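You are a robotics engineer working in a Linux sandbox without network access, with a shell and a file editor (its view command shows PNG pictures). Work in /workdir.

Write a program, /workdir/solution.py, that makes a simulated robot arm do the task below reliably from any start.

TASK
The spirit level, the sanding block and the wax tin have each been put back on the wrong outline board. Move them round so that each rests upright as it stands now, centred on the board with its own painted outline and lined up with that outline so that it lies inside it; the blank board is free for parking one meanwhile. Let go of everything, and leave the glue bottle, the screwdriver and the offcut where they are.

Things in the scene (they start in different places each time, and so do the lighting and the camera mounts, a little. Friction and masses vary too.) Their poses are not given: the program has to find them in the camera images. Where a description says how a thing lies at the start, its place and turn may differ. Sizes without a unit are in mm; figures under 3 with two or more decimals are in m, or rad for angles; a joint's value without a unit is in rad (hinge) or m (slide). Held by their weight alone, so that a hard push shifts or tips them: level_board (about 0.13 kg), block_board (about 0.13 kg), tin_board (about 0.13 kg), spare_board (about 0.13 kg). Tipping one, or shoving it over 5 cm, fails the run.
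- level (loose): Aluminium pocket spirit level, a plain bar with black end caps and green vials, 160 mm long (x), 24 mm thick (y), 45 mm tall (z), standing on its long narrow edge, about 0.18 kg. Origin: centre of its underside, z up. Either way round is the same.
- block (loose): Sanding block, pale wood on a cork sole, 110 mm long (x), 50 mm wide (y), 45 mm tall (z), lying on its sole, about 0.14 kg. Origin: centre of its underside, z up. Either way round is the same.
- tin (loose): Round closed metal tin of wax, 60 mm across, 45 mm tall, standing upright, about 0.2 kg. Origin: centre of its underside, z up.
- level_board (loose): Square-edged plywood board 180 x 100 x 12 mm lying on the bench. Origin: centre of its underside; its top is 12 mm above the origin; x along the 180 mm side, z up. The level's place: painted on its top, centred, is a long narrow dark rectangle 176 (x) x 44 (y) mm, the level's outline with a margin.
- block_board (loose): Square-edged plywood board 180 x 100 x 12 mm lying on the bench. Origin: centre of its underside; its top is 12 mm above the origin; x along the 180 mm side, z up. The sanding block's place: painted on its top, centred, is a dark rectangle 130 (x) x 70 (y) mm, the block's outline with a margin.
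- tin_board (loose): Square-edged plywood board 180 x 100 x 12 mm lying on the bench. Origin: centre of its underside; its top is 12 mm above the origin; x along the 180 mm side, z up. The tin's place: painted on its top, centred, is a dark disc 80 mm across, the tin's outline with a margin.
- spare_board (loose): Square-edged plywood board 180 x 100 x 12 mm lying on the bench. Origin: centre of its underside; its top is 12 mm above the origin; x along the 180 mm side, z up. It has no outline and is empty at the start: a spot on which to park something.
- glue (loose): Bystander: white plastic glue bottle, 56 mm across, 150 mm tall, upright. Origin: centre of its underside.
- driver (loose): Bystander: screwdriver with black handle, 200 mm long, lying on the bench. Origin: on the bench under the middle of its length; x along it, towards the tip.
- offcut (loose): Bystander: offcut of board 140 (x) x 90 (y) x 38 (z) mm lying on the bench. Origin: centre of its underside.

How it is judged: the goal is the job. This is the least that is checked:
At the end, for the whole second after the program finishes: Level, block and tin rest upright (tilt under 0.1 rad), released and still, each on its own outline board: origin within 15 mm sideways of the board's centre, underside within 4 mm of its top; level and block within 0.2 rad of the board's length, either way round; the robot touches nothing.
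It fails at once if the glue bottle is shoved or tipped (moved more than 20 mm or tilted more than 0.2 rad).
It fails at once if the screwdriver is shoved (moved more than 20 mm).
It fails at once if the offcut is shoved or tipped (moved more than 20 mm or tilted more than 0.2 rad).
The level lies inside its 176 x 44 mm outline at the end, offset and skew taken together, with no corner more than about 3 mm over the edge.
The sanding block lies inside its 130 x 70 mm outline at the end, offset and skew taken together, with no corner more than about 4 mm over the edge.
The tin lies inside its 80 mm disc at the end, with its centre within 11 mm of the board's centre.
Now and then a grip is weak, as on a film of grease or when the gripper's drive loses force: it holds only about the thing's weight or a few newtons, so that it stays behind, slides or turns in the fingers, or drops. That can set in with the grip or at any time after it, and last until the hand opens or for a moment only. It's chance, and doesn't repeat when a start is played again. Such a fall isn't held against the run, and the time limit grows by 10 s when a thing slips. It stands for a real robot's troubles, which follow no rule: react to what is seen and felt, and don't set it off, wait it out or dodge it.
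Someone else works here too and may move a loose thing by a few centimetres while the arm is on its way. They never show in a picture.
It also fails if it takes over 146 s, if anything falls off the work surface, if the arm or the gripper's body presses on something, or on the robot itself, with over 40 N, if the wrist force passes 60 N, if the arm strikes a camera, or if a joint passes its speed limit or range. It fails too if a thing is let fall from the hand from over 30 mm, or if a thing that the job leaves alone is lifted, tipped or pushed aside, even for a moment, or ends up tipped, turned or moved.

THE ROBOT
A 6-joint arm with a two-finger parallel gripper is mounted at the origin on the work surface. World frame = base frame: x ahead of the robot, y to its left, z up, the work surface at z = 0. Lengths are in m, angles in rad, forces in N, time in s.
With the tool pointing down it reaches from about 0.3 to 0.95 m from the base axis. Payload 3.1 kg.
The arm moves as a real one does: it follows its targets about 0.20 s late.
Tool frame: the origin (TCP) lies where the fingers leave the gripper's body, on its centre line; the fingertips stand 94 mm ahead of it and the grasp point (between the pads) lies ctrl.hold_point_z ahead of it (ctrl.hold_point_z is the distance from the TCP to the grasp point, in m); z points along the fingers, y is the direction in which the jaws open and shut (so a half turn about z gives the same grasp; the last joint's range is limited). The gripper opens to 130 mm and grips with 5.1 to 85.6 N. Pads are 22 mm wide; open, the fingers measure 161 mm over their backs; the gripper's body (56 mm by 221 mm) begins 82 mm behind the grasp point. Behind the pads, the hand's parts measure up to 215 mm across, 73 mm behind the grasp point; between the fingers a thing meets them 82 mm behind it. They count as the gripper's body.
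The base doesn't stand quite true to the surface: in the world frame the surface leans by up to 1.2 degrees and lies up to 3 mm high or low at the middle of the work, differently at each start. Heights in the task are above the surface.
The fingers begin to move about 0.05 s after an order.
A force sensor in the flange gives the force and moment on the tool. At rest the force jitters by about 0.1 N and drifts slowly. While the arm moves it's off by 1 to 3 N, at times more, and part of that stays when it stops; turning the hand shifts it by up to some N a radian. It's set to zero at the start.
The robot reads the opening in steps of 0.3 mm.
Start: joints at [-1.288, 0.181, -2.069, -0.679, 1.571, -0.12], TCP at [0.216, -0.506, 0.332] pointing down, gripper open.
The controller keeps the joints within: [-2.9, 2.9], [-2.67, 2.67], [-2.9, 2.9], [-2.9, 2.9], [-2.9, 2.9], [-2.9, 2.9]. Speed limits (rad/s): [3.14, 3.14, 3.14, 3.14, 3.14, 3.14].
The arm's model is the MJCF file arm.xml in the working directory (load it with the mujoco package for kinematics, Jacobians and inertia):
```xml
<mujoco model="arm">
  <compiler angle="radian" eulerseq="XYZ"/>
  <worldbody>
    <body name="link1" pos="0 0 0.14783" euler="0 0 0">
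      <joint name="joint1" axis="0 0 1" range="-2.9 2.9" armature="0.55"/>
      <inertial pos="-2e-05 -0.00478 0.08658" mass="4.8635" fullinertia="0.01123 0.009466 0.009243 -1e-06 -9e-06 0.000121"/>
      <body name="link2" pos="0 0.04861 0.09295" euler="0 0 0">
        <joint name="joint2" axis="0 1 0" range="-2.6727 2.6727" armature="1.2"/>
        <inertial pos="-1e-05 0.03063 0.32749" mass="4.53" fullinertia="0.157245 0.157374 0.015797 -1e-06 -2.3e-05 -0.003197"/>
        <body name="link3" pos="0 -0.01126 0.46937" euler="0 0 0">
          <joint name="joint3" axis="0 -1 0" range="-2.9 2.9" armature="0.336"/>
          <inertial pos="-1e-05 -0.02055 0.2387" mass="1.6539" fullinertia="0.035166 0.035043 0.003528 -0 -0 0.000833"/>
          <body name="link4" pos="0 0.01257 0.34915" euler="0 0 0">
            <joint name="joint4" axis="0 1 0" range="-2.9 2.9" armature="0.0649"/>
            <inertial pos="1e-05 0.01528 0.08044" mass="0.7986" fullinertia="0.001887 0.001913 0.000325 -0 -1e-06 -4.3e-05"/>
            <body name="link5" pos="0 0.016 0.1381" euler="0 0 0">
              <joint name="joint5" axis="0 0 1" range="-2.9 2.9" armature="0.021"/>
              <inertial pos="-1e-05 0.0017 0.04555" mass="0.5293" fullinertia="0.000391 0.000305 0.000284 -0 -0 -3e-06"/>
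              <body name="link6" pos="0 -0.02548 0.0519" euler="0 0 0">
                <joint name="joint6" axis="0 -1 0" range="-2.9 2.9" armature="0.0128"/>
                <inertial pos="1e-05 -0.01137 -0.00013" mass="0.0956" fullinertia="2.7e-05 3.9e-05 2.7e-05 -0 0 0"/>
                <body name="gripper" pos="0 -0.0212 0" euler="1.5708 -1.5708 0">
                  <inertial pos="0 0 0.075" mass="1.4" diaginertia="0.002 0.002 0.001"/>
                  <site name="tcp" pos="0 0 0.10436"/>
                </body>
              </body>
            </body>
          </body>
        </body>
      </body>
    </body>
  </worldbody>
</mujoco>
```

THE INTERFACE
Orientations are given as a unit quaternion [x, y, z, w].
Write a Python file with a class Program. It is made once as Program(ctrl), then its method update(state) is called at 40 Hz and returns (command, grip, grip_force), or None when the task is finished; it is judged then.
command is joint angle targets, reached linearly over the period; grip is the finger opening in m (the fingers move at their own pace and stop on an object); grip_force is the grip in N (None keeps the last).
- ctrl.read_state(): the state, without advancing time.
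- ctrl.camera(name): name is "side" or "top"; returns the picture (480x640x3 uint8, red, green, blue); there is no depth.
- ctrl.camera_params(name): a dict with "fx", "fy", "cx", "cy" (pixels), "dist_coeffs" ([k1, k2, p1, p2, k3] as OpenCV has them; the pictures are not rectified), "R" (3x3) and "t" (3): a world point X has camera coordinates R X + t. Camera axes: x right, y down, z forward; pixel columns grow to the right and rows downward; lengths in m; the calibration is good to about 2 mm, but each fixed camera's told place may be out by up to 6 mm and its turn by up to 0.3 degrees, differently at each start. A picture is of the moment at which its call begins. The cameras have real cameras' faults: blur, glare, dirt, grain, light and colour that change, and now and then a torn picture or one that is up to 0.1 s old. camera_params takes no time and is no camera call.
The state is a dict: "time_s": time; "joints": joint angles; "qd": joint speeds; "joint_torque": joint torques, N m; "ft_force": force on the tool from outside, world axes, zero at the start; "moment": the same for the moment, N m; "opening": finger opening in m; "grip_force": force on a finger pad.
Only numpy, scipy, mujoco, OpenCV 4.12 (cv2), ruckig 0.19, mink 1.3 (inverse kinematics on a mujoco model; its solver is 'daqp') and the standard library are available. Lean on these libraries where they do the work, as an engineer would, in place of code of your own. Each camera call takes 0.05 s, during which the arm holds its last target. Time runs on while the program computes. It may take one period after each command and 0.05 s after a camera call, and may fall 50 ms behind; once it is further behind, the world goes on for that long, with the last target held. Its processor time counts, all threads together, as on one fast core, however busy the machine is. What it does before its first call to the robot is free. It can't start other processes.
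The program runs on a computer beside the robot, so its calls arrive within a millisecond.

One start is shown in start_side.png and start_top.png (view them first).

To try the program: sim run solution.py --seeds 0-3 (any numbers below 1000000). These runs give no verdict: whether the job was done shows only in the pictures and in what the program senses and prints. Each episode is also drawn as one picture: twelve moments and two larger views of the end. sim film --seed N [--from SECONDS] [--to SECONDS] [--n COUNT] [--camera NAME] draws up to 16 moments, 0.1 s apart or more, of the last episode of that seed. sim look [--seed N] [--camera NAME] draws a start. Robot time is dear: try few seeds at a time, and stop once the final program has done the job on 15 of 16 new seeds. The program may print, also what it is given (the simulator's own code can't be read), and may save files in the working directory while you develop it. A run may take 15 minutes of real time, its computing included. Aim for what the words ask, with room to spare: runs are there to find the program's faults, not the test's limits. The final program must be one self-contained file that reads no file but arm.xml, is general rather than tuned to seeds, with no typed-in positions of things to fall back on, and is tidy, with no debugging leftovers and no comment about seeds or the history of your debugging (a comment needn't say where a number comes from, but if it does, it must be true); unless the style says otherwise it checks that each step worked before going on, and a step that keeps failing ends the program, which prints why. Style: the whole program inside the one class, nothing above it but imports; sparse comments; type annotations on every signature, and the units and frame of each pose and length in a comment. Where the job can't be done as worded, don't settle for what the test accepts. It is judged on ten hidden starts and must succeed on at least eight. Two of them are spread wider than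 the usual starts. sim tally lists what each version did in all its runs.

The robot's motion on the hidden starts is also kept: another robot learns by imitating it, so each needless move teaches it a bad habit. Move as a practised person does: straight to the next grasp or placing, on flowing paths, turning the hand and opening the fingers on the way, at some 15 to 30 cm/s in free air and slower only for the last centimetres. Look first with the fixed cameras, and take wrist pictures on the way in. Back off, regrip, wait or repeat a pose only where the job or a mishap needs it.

View /workdir/start_side.png

View /workdir/start_top.png

```bash
cd /workdir; ls -la; cat arm.xml; sim --help; sim run --help; sim look --help; sim film --help; nproc; python -V
```

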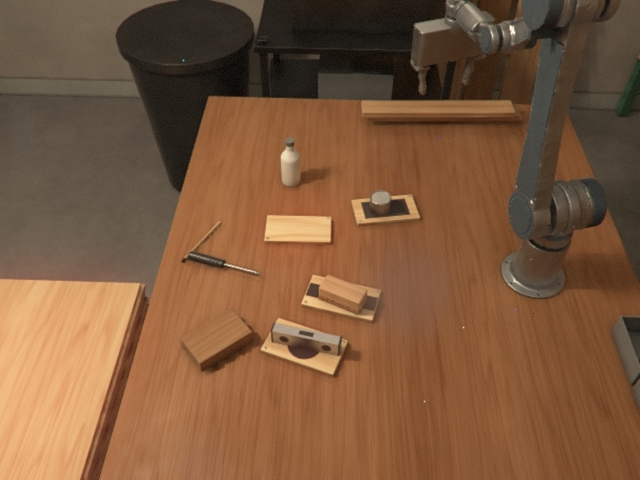

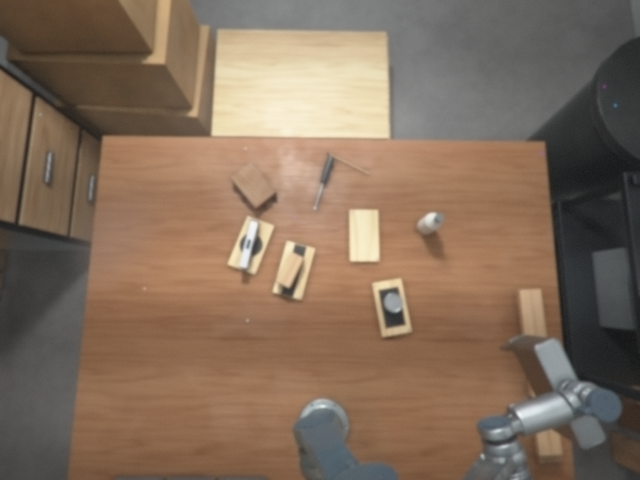

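```text
total 724
drwxr-xr-x  3 agent agent   4096 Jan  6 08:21 .
drwxr-xr-x 23 root  root    4096 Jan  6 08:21 ..
-rw-r--r--  1 agent agent   2080 Jan  1  1970 arm.xml
drwxr-xr-x  2 agent agent   4096 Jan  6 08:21 pics
-rw-r--r--  1 agent agent 388990 Jan  1  1970 start_side.png
-rw-r--r--  1 agent agent 335294 Jan  1  1970 start_top.png
<mujoco model="arm">
  <compiler angle="radian" eulerseq="XYZ"/>
  <worldbody>
    <body name="link1" pos="0 0 0.14783" euler="0 0 0">
      <joint name="joint1" axis="0 0 1" range="-2.9 2.9" armature="0.55"/>
      <inertial pos="-2e-05 -0.00478 0.08658" mass="4.8635" fullinertia="0.01123 0.009466 0.009243 -1e-06 -9e-06 0.000121"/>
      <body name="link2" pos="0 0.04861 0.09295" euler="0 0 0">
        <joint name="joint2" axis="0 1 0" range="-2.6727 2.6727" armature="1.2"/>
        <inertial pos="-1e-05 0.03063 0.32749" mass="4.53" fullinertia="0.157245 0.157374 0.015797 -1e-06 -2.3e-05 -0.003197"/>
        <body name="link3" pos="0 -0.01126 0.46937" euler="0 0 0">
          <joint name="joint3" axis="0 -1 0" range="-2.9 2.9" armature="0.336"/>
          <inertial pos="-1e-05 -0.02055 0.2387" mass="1.6539" fullinertia="0.035166 0.035043 0.003528 -0 -0 0.000833"/>
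          <body name="link4" pos="0 0.01257 0.34915" euler="0 0 0">
            <joint name="joint4" axis="0 1 0" range="-2.9 2.9" armature="0.0649"/>
            <inertial pos="1e-05 0.01528 0.08044" mass="0.7986" fullinertia="0.001887 0.001913 0.000325 -0 -1e-06 -4.3e-05"/>
            <body name="link5" pos="0 0.016 0.1381" euler="0 0 0">
              <joint name="joint5" axis="0 0 1" range="-2.9 2.9" armature="0.021"/>
              <inertial pos="-1e-05 0.0017 0.04555" mass="0.5293" fullinertia="0.000391 0.000305 0.000284 -0 -0 -3e-06"/>
              <body name="link6" pos="0 -0.02548 0.0519" euler="0 0 0">
                <joint name="joint6" axis="0 -1 0" range="-2.9 2.9" armature="0.0128"/>
                <inertial pos="1e-05 -0.01137 -0.00013" mass="0.0956" fullinertia="2.7e-05 3.9e-05 2.7e-05 -0 0 0"/>
                <body name="gripper" pos="0 -0.0212 0" euler="1.5708 -1.5708 0">
                  <inertial pos="0 0 0.075" mass="1.4" diaginertia="0.002 0.002 0.001"/>
                  <site name="tcp" pos="0 0 0.10436"/>
                </body>
              </body>
            </body>
          </body>
        </body>
      </body>
    </body>
  </worldbody>
</mujoco>usage: sim [-h] {run,look,film,tally} ...

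positional arguments:
  {run,look,film,tally}

options:
  -h, --help            show this help message and exit
usage: sim run [-h] [--seeds SEEDS] [--film] program

positional arguments:
  program

options:
  -h, --help     show this help message and exit
  --seeds SEEDS
  --film
usage: sim look [-h] [--seed SEED] [--camera CAMERA]

options:
  -h, --help       show this help message and exit
  --seed SEED
  --camera CAMERA
usage: sim film [-h] [--seed SEED] [--from START] [--to STOP] [--n N]
                [--camera CAMERA]

options:
  -h, --help       show this help message and exit
  --seed SEED
  --from START
  --to STOP
  --n N
  --camera CAMERA
4
Python 3.13.15
```

```bash
cd /workdir; mkdir -p dev data; cat > dev/probe.py <<'E'
import numpy as np, pickle, time, os
class Program:
    def __init__(self, ctrl):
        self.c=ctrl
        print([a for a in dir(ctrl) if not a.startswith('_')], ctrl.hold_point_z)
    def update(self, s):
        c=self.c
        d={'state':s}
        for n in ('side','top'):
            d[n+'_p']=c.camera_params(n)
            d[n]=[c.camera(n) for i in range(3)]
        k=len(os.listdir('data'))
        pickle.dump(d,open(f'data/s{k}.pkl','wb'))
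        print(k,s,d['side_p'],d['top_p'])
        return None
E
time sim run dev/probe.py --seeds 0-1; ls data pics; sim look --seed 2; ls pics
```

```text
seed 0: ran (1.6 s)
  peaks (forces smoothed over 0.04 s; joint_speed as a share of its limit): {'wrist_N': 0.32, 'joint_speed': 0.0}
  printed:
    ['MotionError', 'camera', 'camera_params', 'hold_point_z', 'read_state'] 0.0821
    0 {'time_s': 0.0, 'joints': array([-1.28663307,  0.18482817, -2.07344941, -0.67691428,  1.57214587,
           -0.12010963]), 'qd': array([ 0.00014718,  0.00219361, -0.00351348,  0.0023065 , -0.00117343,
           -0.00011718]), 'joint_torque': array([-7.67970690e-02, -2.15674805e+01,  1.47175381e+01, -4.41027178e+00,
            7.41937866e-02,  1.58561873e-02]), 'ft_force': array([0., 0., 0.]), 'moment': array([-6.16218412e-05, -8.67038992e-04,  5.24480903e-04]), 'grip_force': 0.0, 'opening': 0.13041} {'fx': 608.4, 'fy': 608.4, 'cx': 325.6333333333334, 'cy': 259.5, 'dist_coeffs': array([-0.0055,  0.    ,  0.    ,  0.    ,  0.    ]), 'R': array([[-0.99864364, -0.04981711,  0.01513706],
           [-0.0468134 ,  0.73185714, -0.67984824],
           [ 0.02278991, -0.67963474, -0.73319659]]), 't': array([0.56156911, 0.04936604, 1.54959034])} {'fx': 349.2266666666667, 'fy': 349.2266666666667, 'cx': 317.3666666666666, 'cy': 245.17999999999998, 'dist_coeffs': array([0., 0., 0., 0., 0.]), 'R': array([[-0.00732768, -0.99993092, -0.0091897 ],
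           [-0.99042912,  0.0085241 , -0.13775884],
           [ 0.13782766,  0.0080923 , -0.99042317]]), 't': array([0.00919125, 0.5639765 , 1.10759343])}
seed 1: ran (1.6 s)
  peaks (forces smoothed over 0.04 s; joint_speed as a share of its limit): {'wrist_N': 0.02, 'joint_speed': 0.0}
  printed:
    ['MotionError', 'camera', 'camera_params', 'hold_point_z', 'read_state'] 0.0821
    1 {'time_s': 0.0, 'joints': array([-1.28960608,  0.1848155 , -2.06938674, -0.6767577 ,  1.56818477,
           -0.12010813]), 'qd': array([-1.42723413e-04,  1.42436385e-04, -4.98260863e-04,  2.10065845e-05,
            1.44195928e-03,  8.73635726e-04]), 'joint_torque': array([  0.3759914 , -21.75965051,  18.53815887,  -4.46199265,
             0.17819366,   0.0369793 ]), 'ft_force': array([0., 0., 0.]), 'moment': array([0.01004948, 0.00669926, 0.00378675]), 'grip_force': 0.0, 'opening': 0.13041} {'fx': 608.4, 'fy': 608.4, 'cx': 325.6333333333334, 'cy': 259.5, 'dist_coeffs': array([-0.0055,  0.    ,  0.    ,  0.    ,  0.    ]), 'R': array([[-0.99988023, -0.01532127,  0.00218933],
           [-0.01265232,  0.72770921, -0.68576907],
           [ 0.00891366, -0.68571463, -0.7278159 ]]), 't': array([0.56004154, 0.02154235, 1.57581948])} {'fx': 349.2266666666667, 'fy': 349.2266666666667, 'cx': 317.3666666666666, 'cy': 245.17999999999998, 'dist_coeffs': array([0., 0., 0., 0., 0.]), 'R': array([[-2.00292536e-02, -9.99796910e-01, -2.22903426e-03],
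           [-9.91226429e-01,  2.01487962e-02, -1.30629984e-01],
           [ 1.30648366e-01, -4.06943404e-04, -9.91428686e-01]]), 't': array([0.03121111, 0.5600782 , 1.13221239])}
2 run
data:
s0.pkl
s1.pkl

pics:
picture: /workdir/pics/look_1.png
look_1.png

real	0m4.002s
user	0m0.028s
sys	0m0.004s
```

```bash
cd /workdir; sed -i 's/print(k,s.*/print(k)/; /print(\[a/d' dev/probe.py; sim run dev/probe.py --seeds 2-15 | grep -c ran; cat > dev/mont.py <<'E'
import pickle,cv2,numpy as np,sys
for n in('side','top'):
  for g in range(2):
    ims=[pickle.load(open(f'data/s{k}.pkl','rb'))[n][0][...,::-1] for k in range(g*8,g*8+9) if k<16]
    while len(ims)<9: ims.append(ims[0]*0)
    cv2.imwrite(f'pics/m_{n}{g}.png',np.vstack([np.hstack(ims[i*3:i*3+3]) for i in range(3)]))
E
python dev/mont.py; sim tally
```

View /workdir/pics/m_side0.png

View /workdir/pics/m_top0.png

```text
14
version 1, dev/probe.py: 2 runs, on seeds 0-1; peak wrist force 0 N, highest fall 0 mm, largest shift of a thing to be left alone 0 mm
version 2, dev/probe.py: 14 runs, on seeds 2-15; peak wrist force 0 N, highest fall 0 mm, largest shift of a thing to be left alone 0 mm
The program as it stands hasn't run.
```

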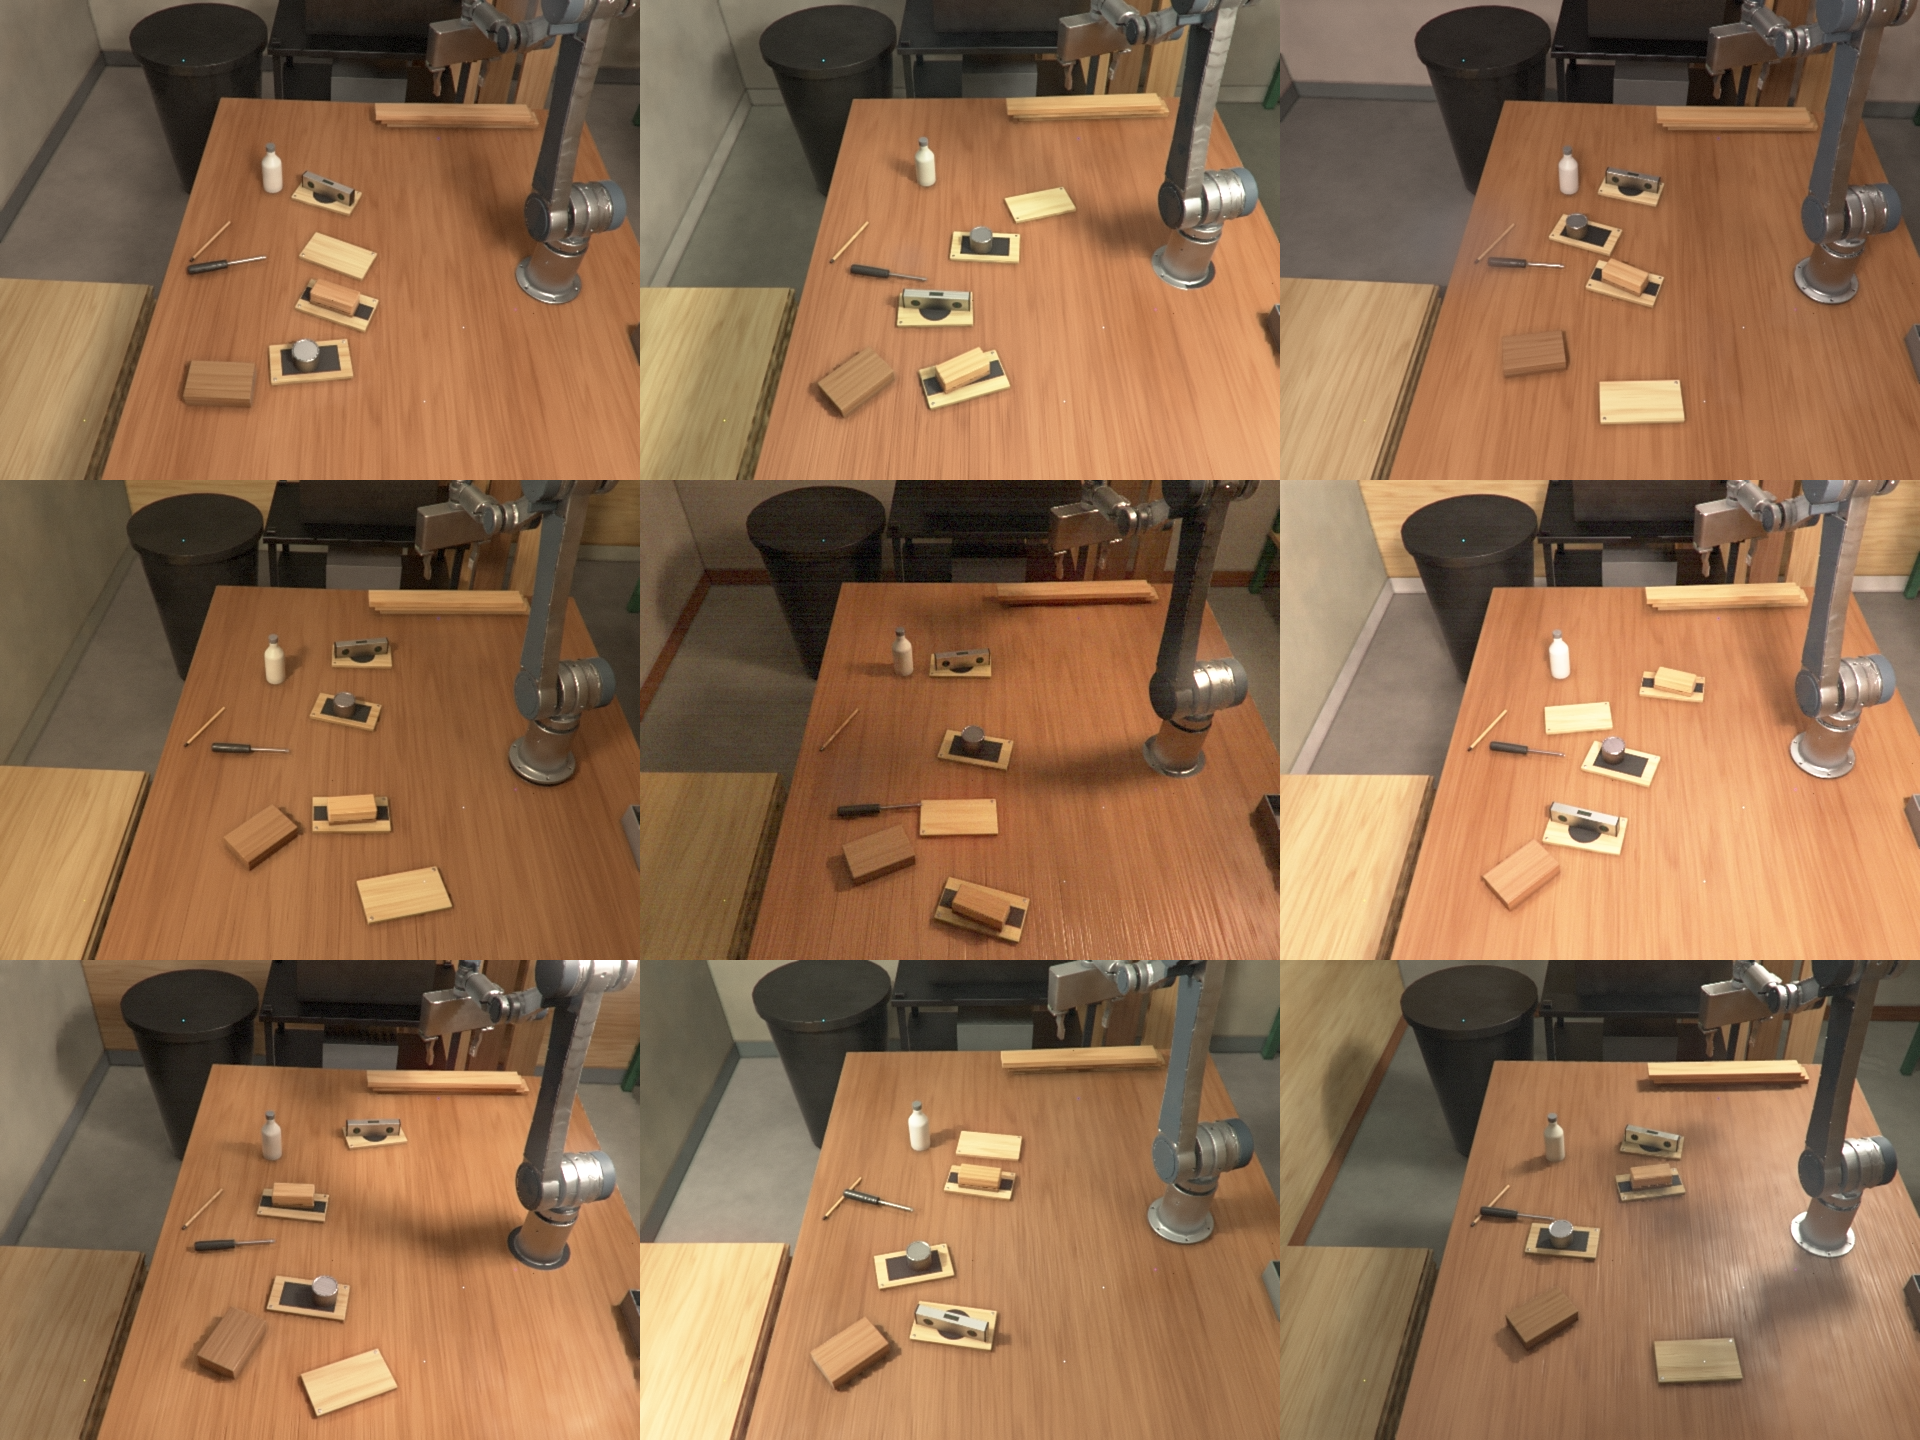

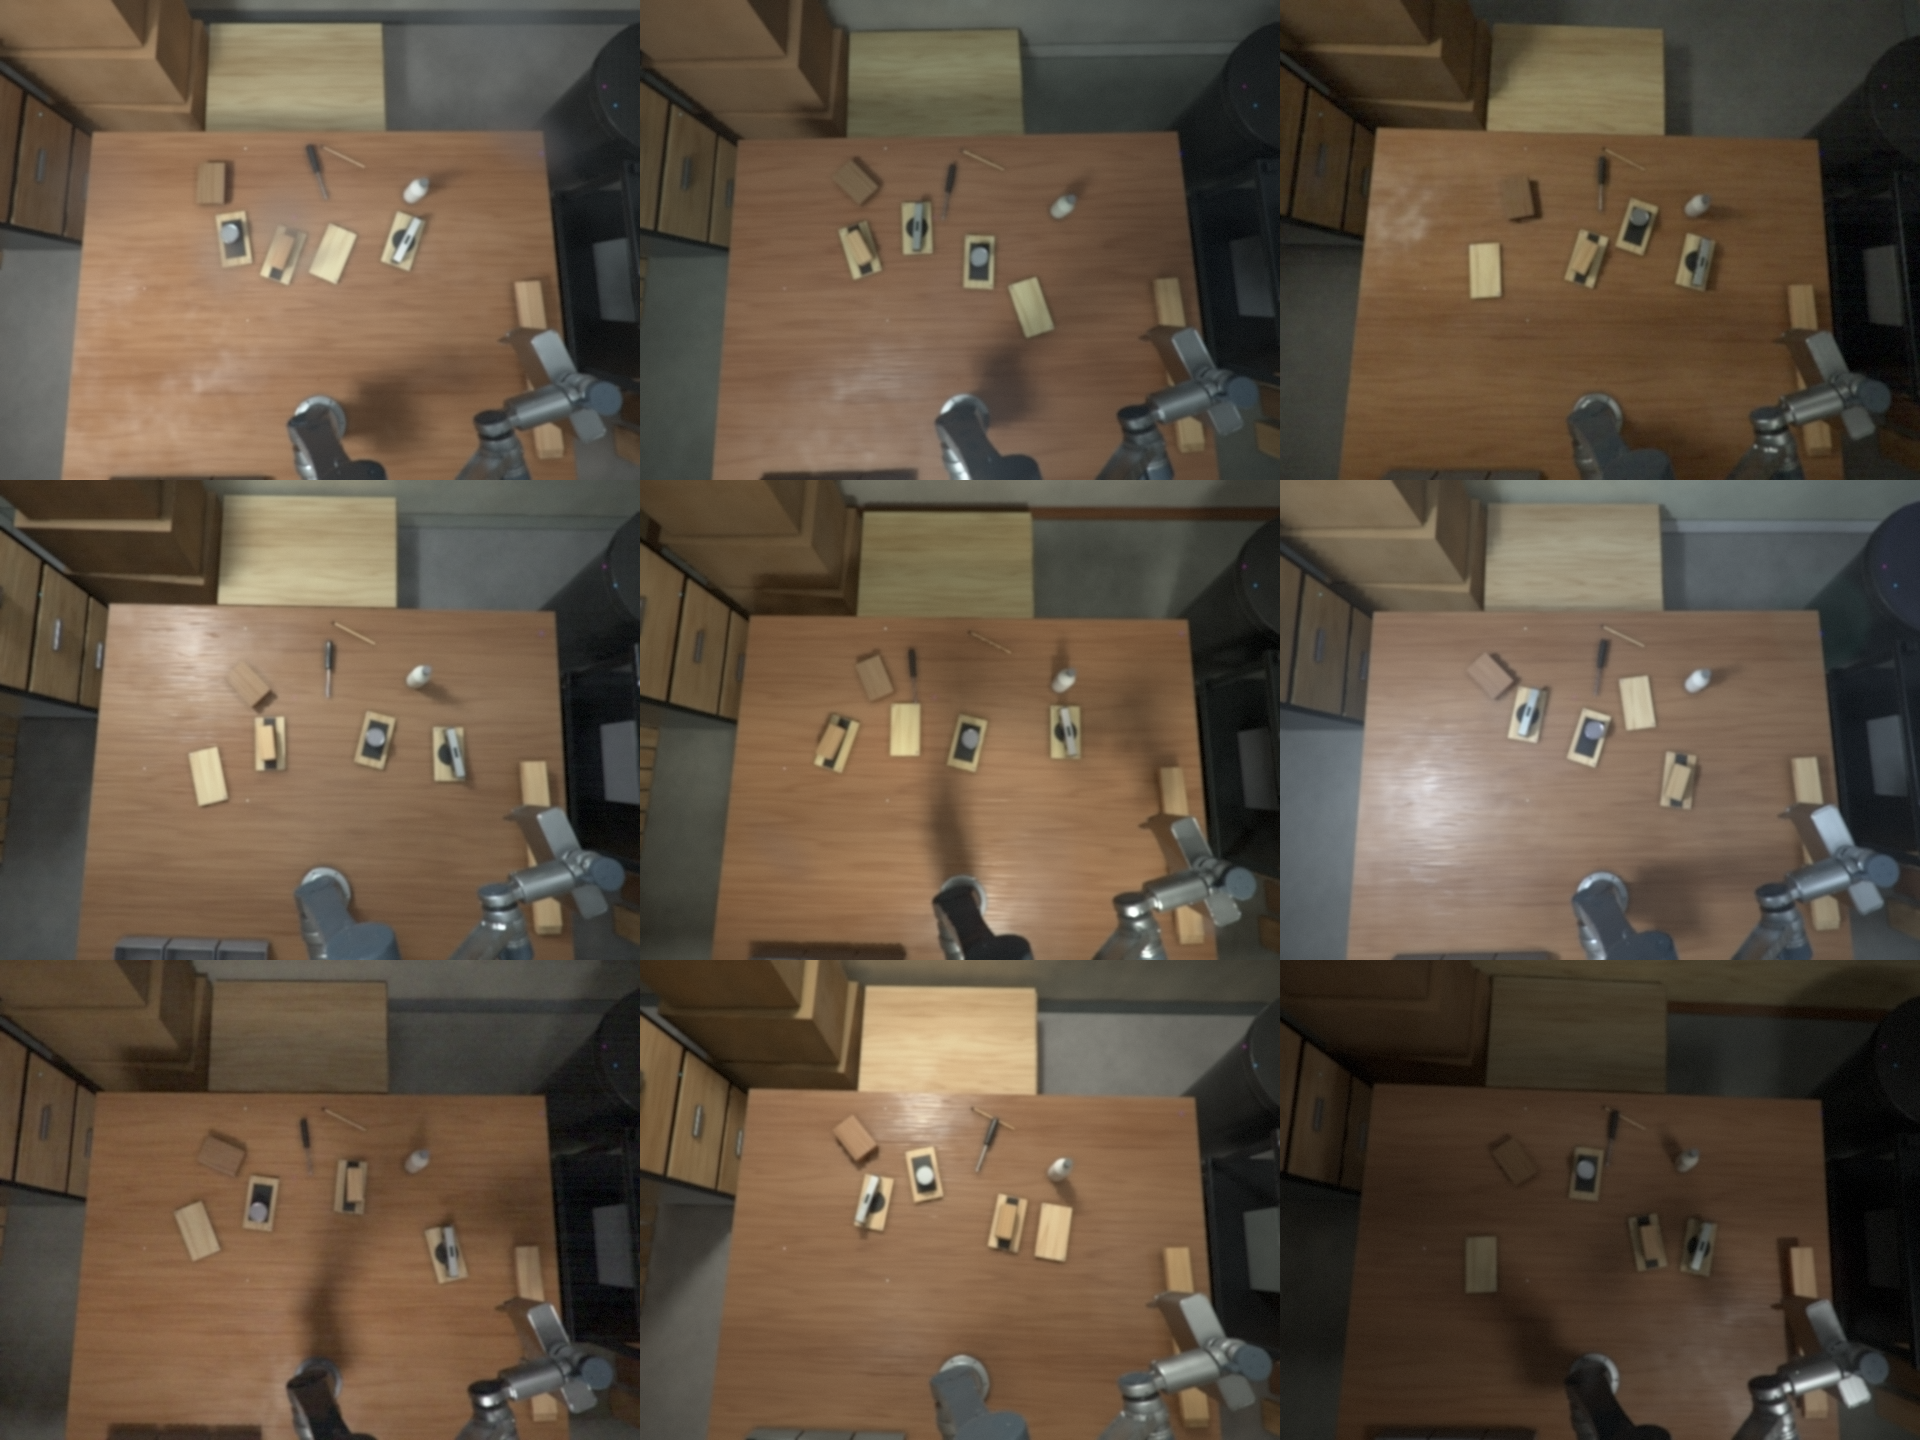

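```bash
cd /workdir; cat > dev/rect.py <<'E'
import pickle,cv2,numpy as np,sys
def rect(im,p,z=0.012,res=0.001,x0=.25,x1=.95,y0=-.55,y1=.55):
    xs=np.arange(x1,x0,-res); ys=np.arange(y1,y0,-res)
    X,Y=np.meshgrid(xs,ys,indexing='ij')
    P=np.stack([X,Y,0*X+z],-1)@p['R'].T+p['t']
    u=P[...,:2]/P[...,2:]; u=u*(1+p['dist_coeffs'][0]*(u**2).sum(-1,keepdims=True))
    return cv2.remap(im,(u[...,0]*p['fx']+p['cx']).astype('f4'),(u[...,1]*p['fy']+p['cy']).astype('f4'),cv2.INTER_CUBIC)
if __name__=='__main__':
  rows=[]
  for k in sys.argv[1:]:
    d=pickle.load(open(f'data/s{k}.pkl','rb'))
    rows.append(np.hstack([rect(d[n][0],d[n+'_p'],res=.0012)[...,::-1] for n in('side','top')]))
  cv2.imwrite('pics/r.png',np.vstack(rows))
E
python dev/rect.py 0 4 8; python - <<'E'
import pickle,cv2,numpy as np
ims=[]
for k,(x,y) in [(0,(240,160)),(1,(220,260)),(5,(230,250)),(7,(210,260))]:
    d=pickle.load(open(f'/workdir/data/s{k}.pkl','rb'))
    ims.append(cv2.resize(d['side'][0][y:y+160,x:x+160,::-1],None,fx=5,fy=5,interpolation=cv2.INTER_CUBIC))
cv2.imwrite('/workdir/pics/z.png',np.vstack([np.hstack(ims[:2]),np.hstack(ims[2:])]))
for k in range(16):
    d=pickle.load(open(f'/workdir/data/s{k}.pkl','rb'))
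    print(k,*[(np.round(-d[n+'_p']['R'].T@d[n+'_p']['t'],3),d[n+'_p']['fx'],d[n+'_p']['dist_coeffs'][0],[round(float(i.mean()),1) for i in d[n]]) for n in('side','top')])
E
```

View /workdir/pics/r.png

View /workdir/pics/z.png

View /workdir/pics/m_side1.png

```text
0 (array([0.528, 1.045, 1.161]), 608.4, np.float64(-0.0055), [101.6, 101.5, 101.4]) (array([ 0.406, -0.005,  1.175]), 349.2266666666667, np.float64(0.0), [103.6, 103.6, 103.6])
1 (array([0.546, 1.073, 1.16 ]), 608.4, np.float64(-0.0055), [120.7, 124.8, 118.4]) (array([0.408, 0.02 , 1.196]), 349.2266666666667, np.float64(0.0), [78.0, 77.3, 77.2])
2 (array([0.519, 1.06 , 1.197]), 608.4, np.float64(-0.0055), [103.6, 103.6, 109.0]) (array([0.395, 0.019, 1.198]), 349.2266666666667, np.float64(0.0), [65.3, 66.5, 65.5])
3 (array([0.484, 1.075, 1.15 ]), 608.4, np.float64(-0.0055), [90.7, 90.8, 90.8]) (array([0.389, 0.012, 1.194]), 349.2266666666667, np.float64(0.0), [95.4, 95.4, 96.7])
4 (array([0.556, 1.049, 1.175]), 608.4, np.float64(-0.0055), [84.5, 84.6, 84.0]) (array([0.403, 0.01 , 1.202]), 349.2266666666667, np.float64(0.0), [83.7, 84.0, 84.2])
5 (array([0.51 , 1.049, 1.184]), 608.4, np.float64(-0.0055), [148.9, 148.8, 148.8]) (array([0.398, 0.011, 1.184]), 349.2266666666667, np.float64(0.0), [103.2, 101.3, 102.6])
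6 (array([0.544, 1.054, 1.167]), 608.4, np.float64(-0.0055), [110.8, 110.5, 110.5]) (array([4.420e-01, 1.000e-03, 1.191e+00]), 349.2266666666667, np.float64(0.0), [75.5, 74.1, 75.0])
7 (array([0.498, 1.035, 1.185]), 608.4, np.float64(-0.0055), [122.7, 122.6, 116.2]) (array([ 0.374, -0.009,  1.177]), 349.2266666666667, np.float64(0.0), [94.4, 96.8, 96.5])
8 (array([0.55 , 1.061, 1.184]), 608.4, np.float64(-0.0055), [105.6, 105.1, 105.1]) (array([0.428, 0.03 , 1.19 ]), 349.2266666666667, np.float64(0.0), [42.4, 41.5, 43.3])
9 (array([0.556, 1.083, 1.161]), 608.4, np.float64(-0.0055), [101.2, 100.9, 101.0]) (array([0.415, 0.027, 1.199]), 349.2266666666667, np.float64(0.0), [141.0, 141.2, 140.1])
10 (array([0.561, 1.068, 1.196]), 608.4, np.float64(-0.0055), [97.0, 94.6, 94.7]) (array([0.441, 0.   , 1.207]), 349.2266666666667, np.float64(0.0), [109.0, 110.7, 109.0])
11 (array([0.525, 1.064, 1.18 ]), 608.4, np.float64(-0.0055), [125.6, 125.4, 125.4]) (array([0.386, 0.019, 1.2  ]), 349.2266666666667, np.float64(0.0), [167.2, 169.6, 162.7])
12 (array([0.528, 1.058, 1.184]), 608.4, np.float64(-0.0055), [84.0, 81.1, 84.1]) (array([0.436, 0.01 , 1.202]), 349.2266666666667, np.float64(0.0), [76.9, 78.1, 77.4])
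13 (array([0.495, 1.088, 1.17 ]), 608.4, np.float64(-0.0055), [89.1, 88.8, 89.0]) (array([0.392, 0.037, 1.186]), 349.2266666666667, np.float64(0.0), [111.2, 107.1, 110.3])
14 (array([0.508, 1.063, 1.157]), 608.4, np.float64(-0.0055), [135.1, 133.6, 129.0]) (array([0.408, 0.028, 1.189]), 349.2266666666667, np.float64(0.0), [81.9, 84.2, 83.1])
15 (array([0.518, 1.051, 1.191]), 608.4, np.float64(-0.0055), [83.8, 86.9, 86.4]) (array([0.391, 0.005, 1.195]), 349.2266666666667, np.float64(0.0), [94.1, 94.1, 91.0])
```

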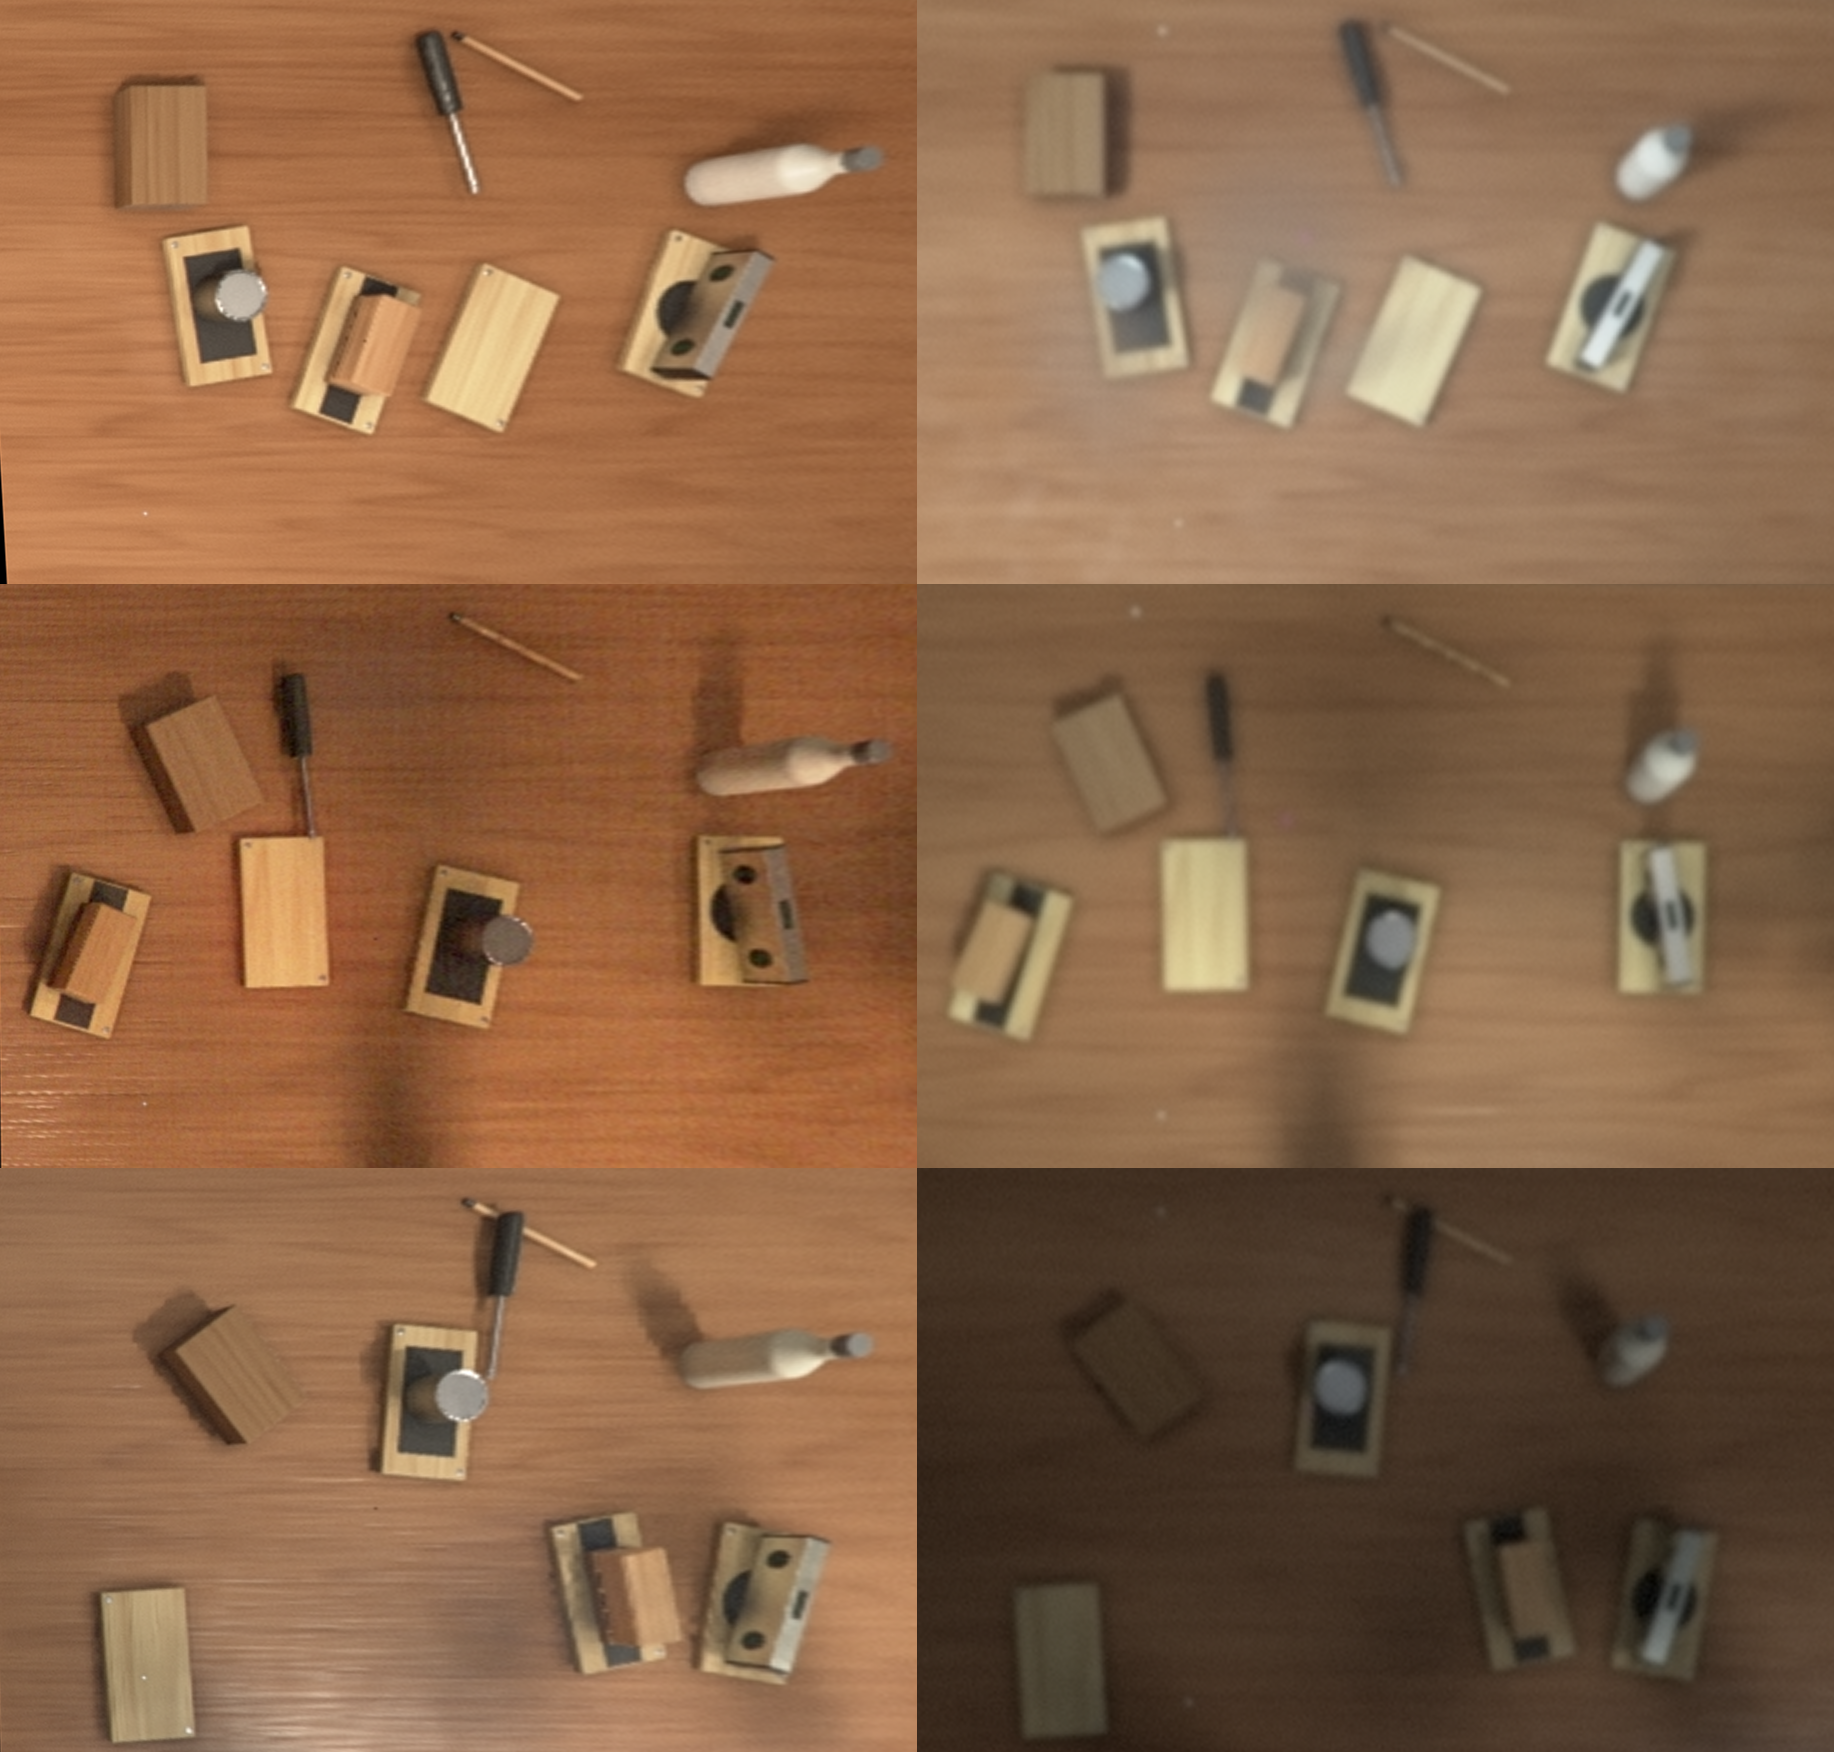

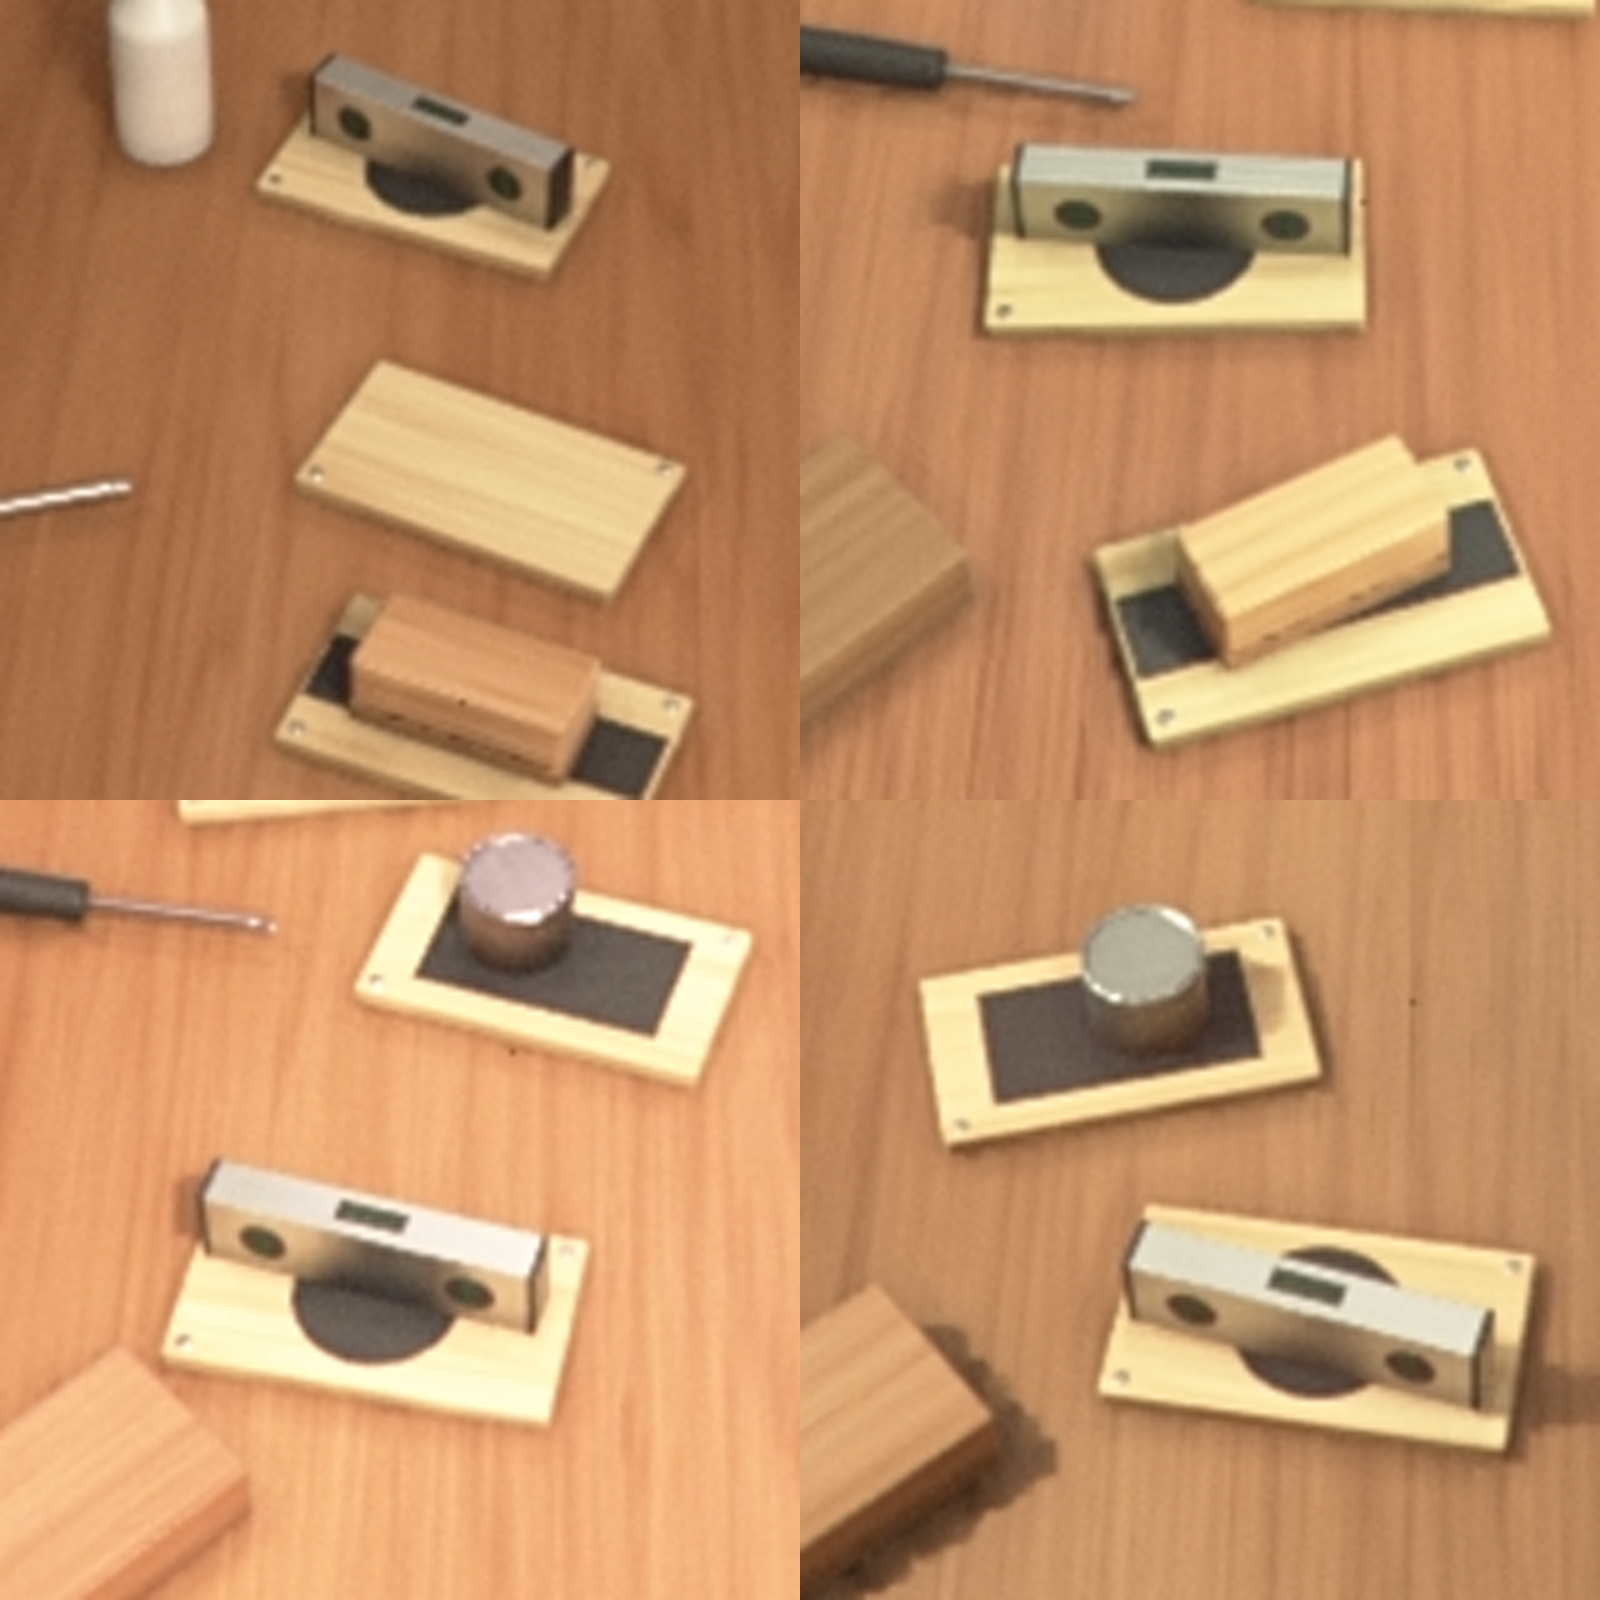

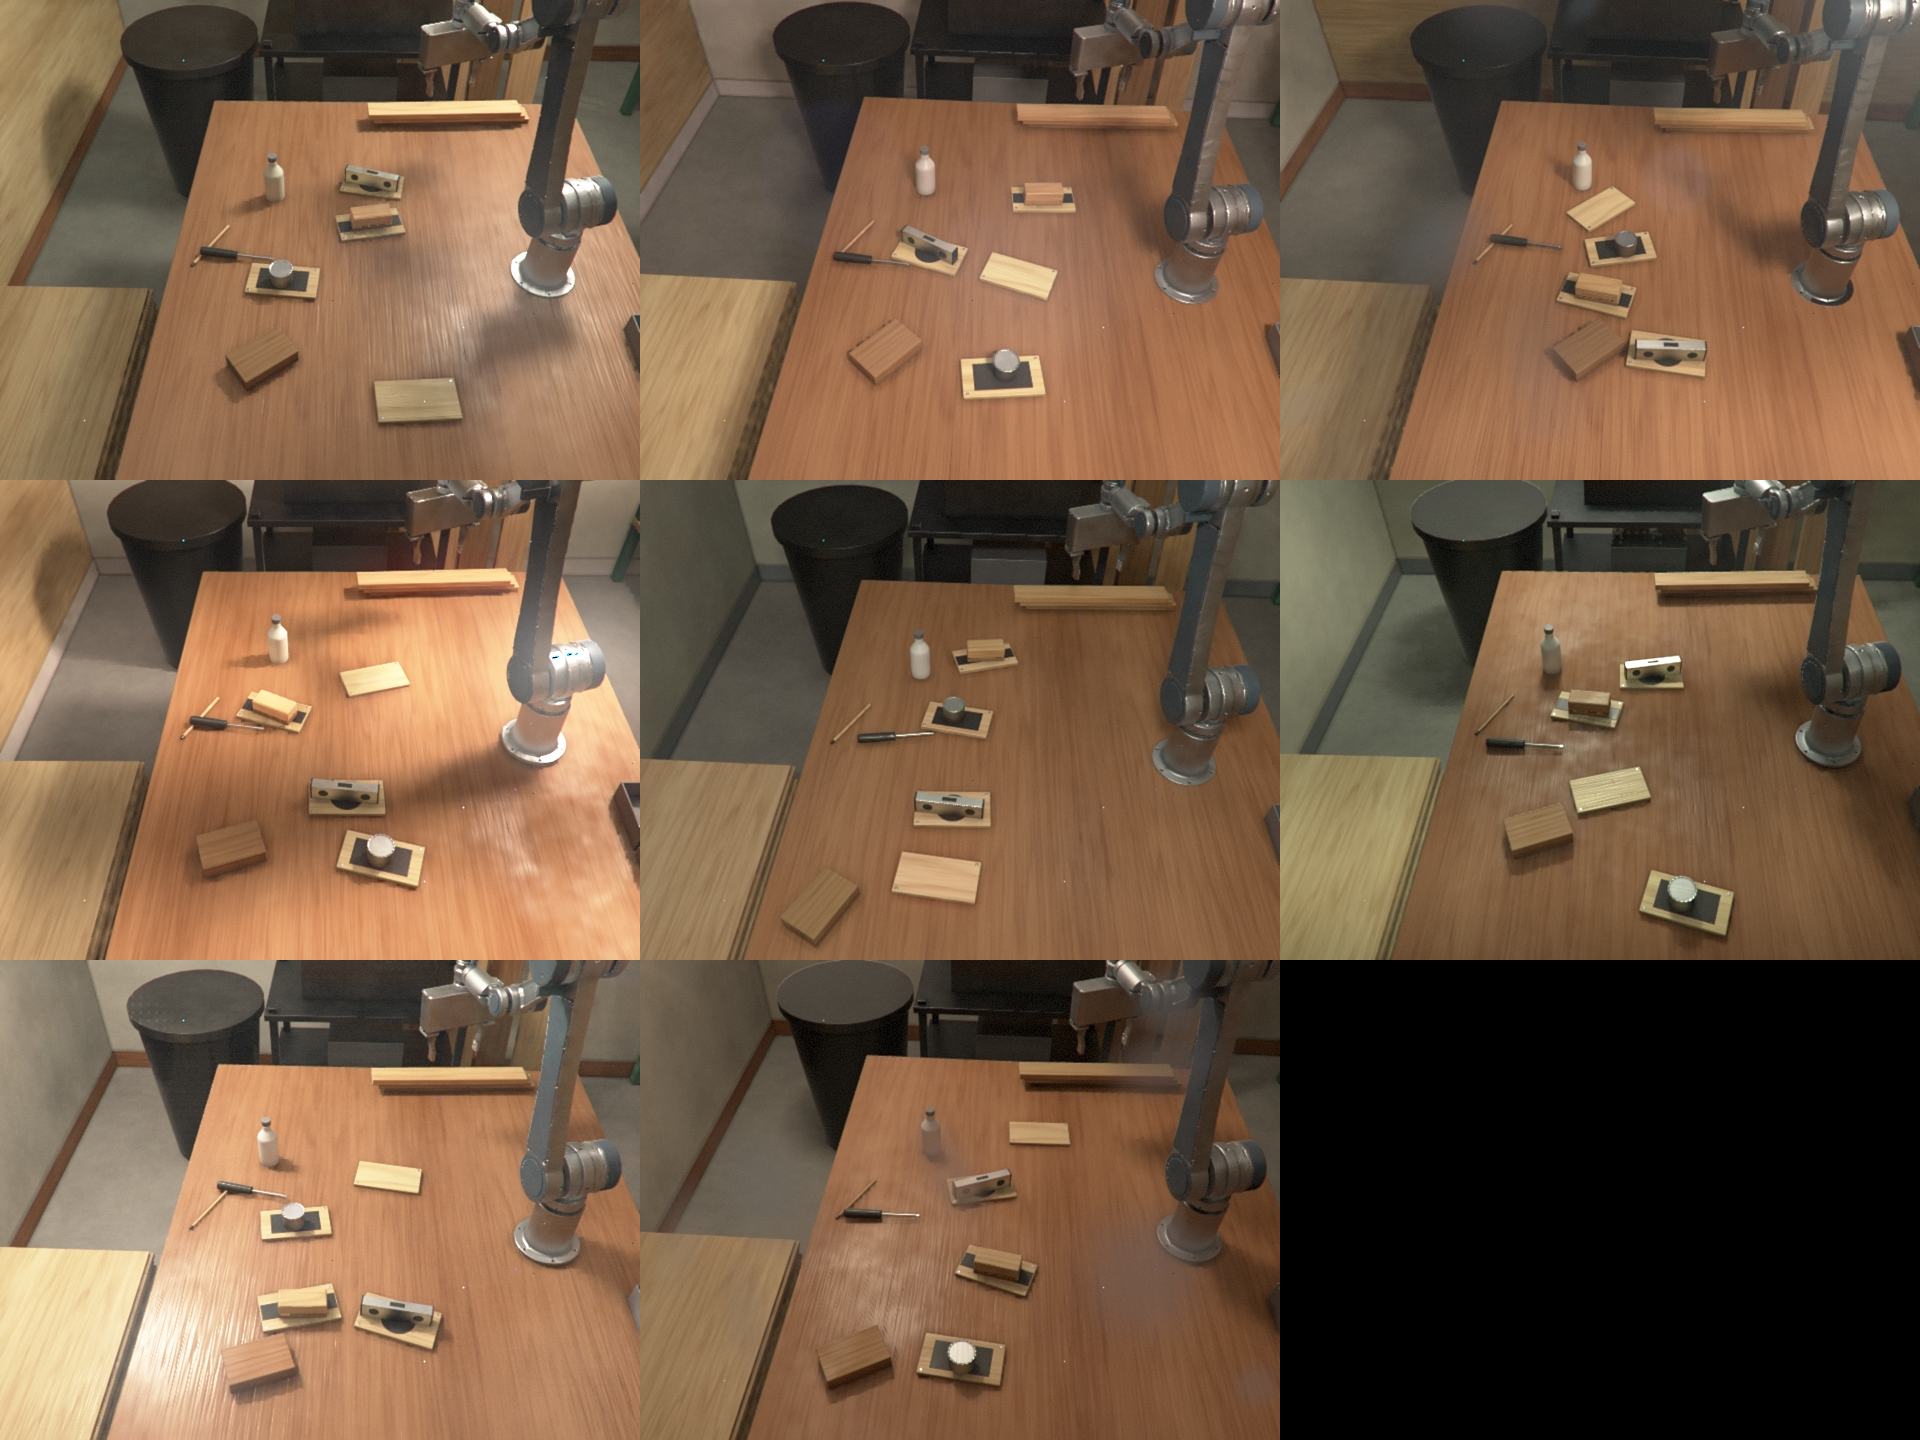

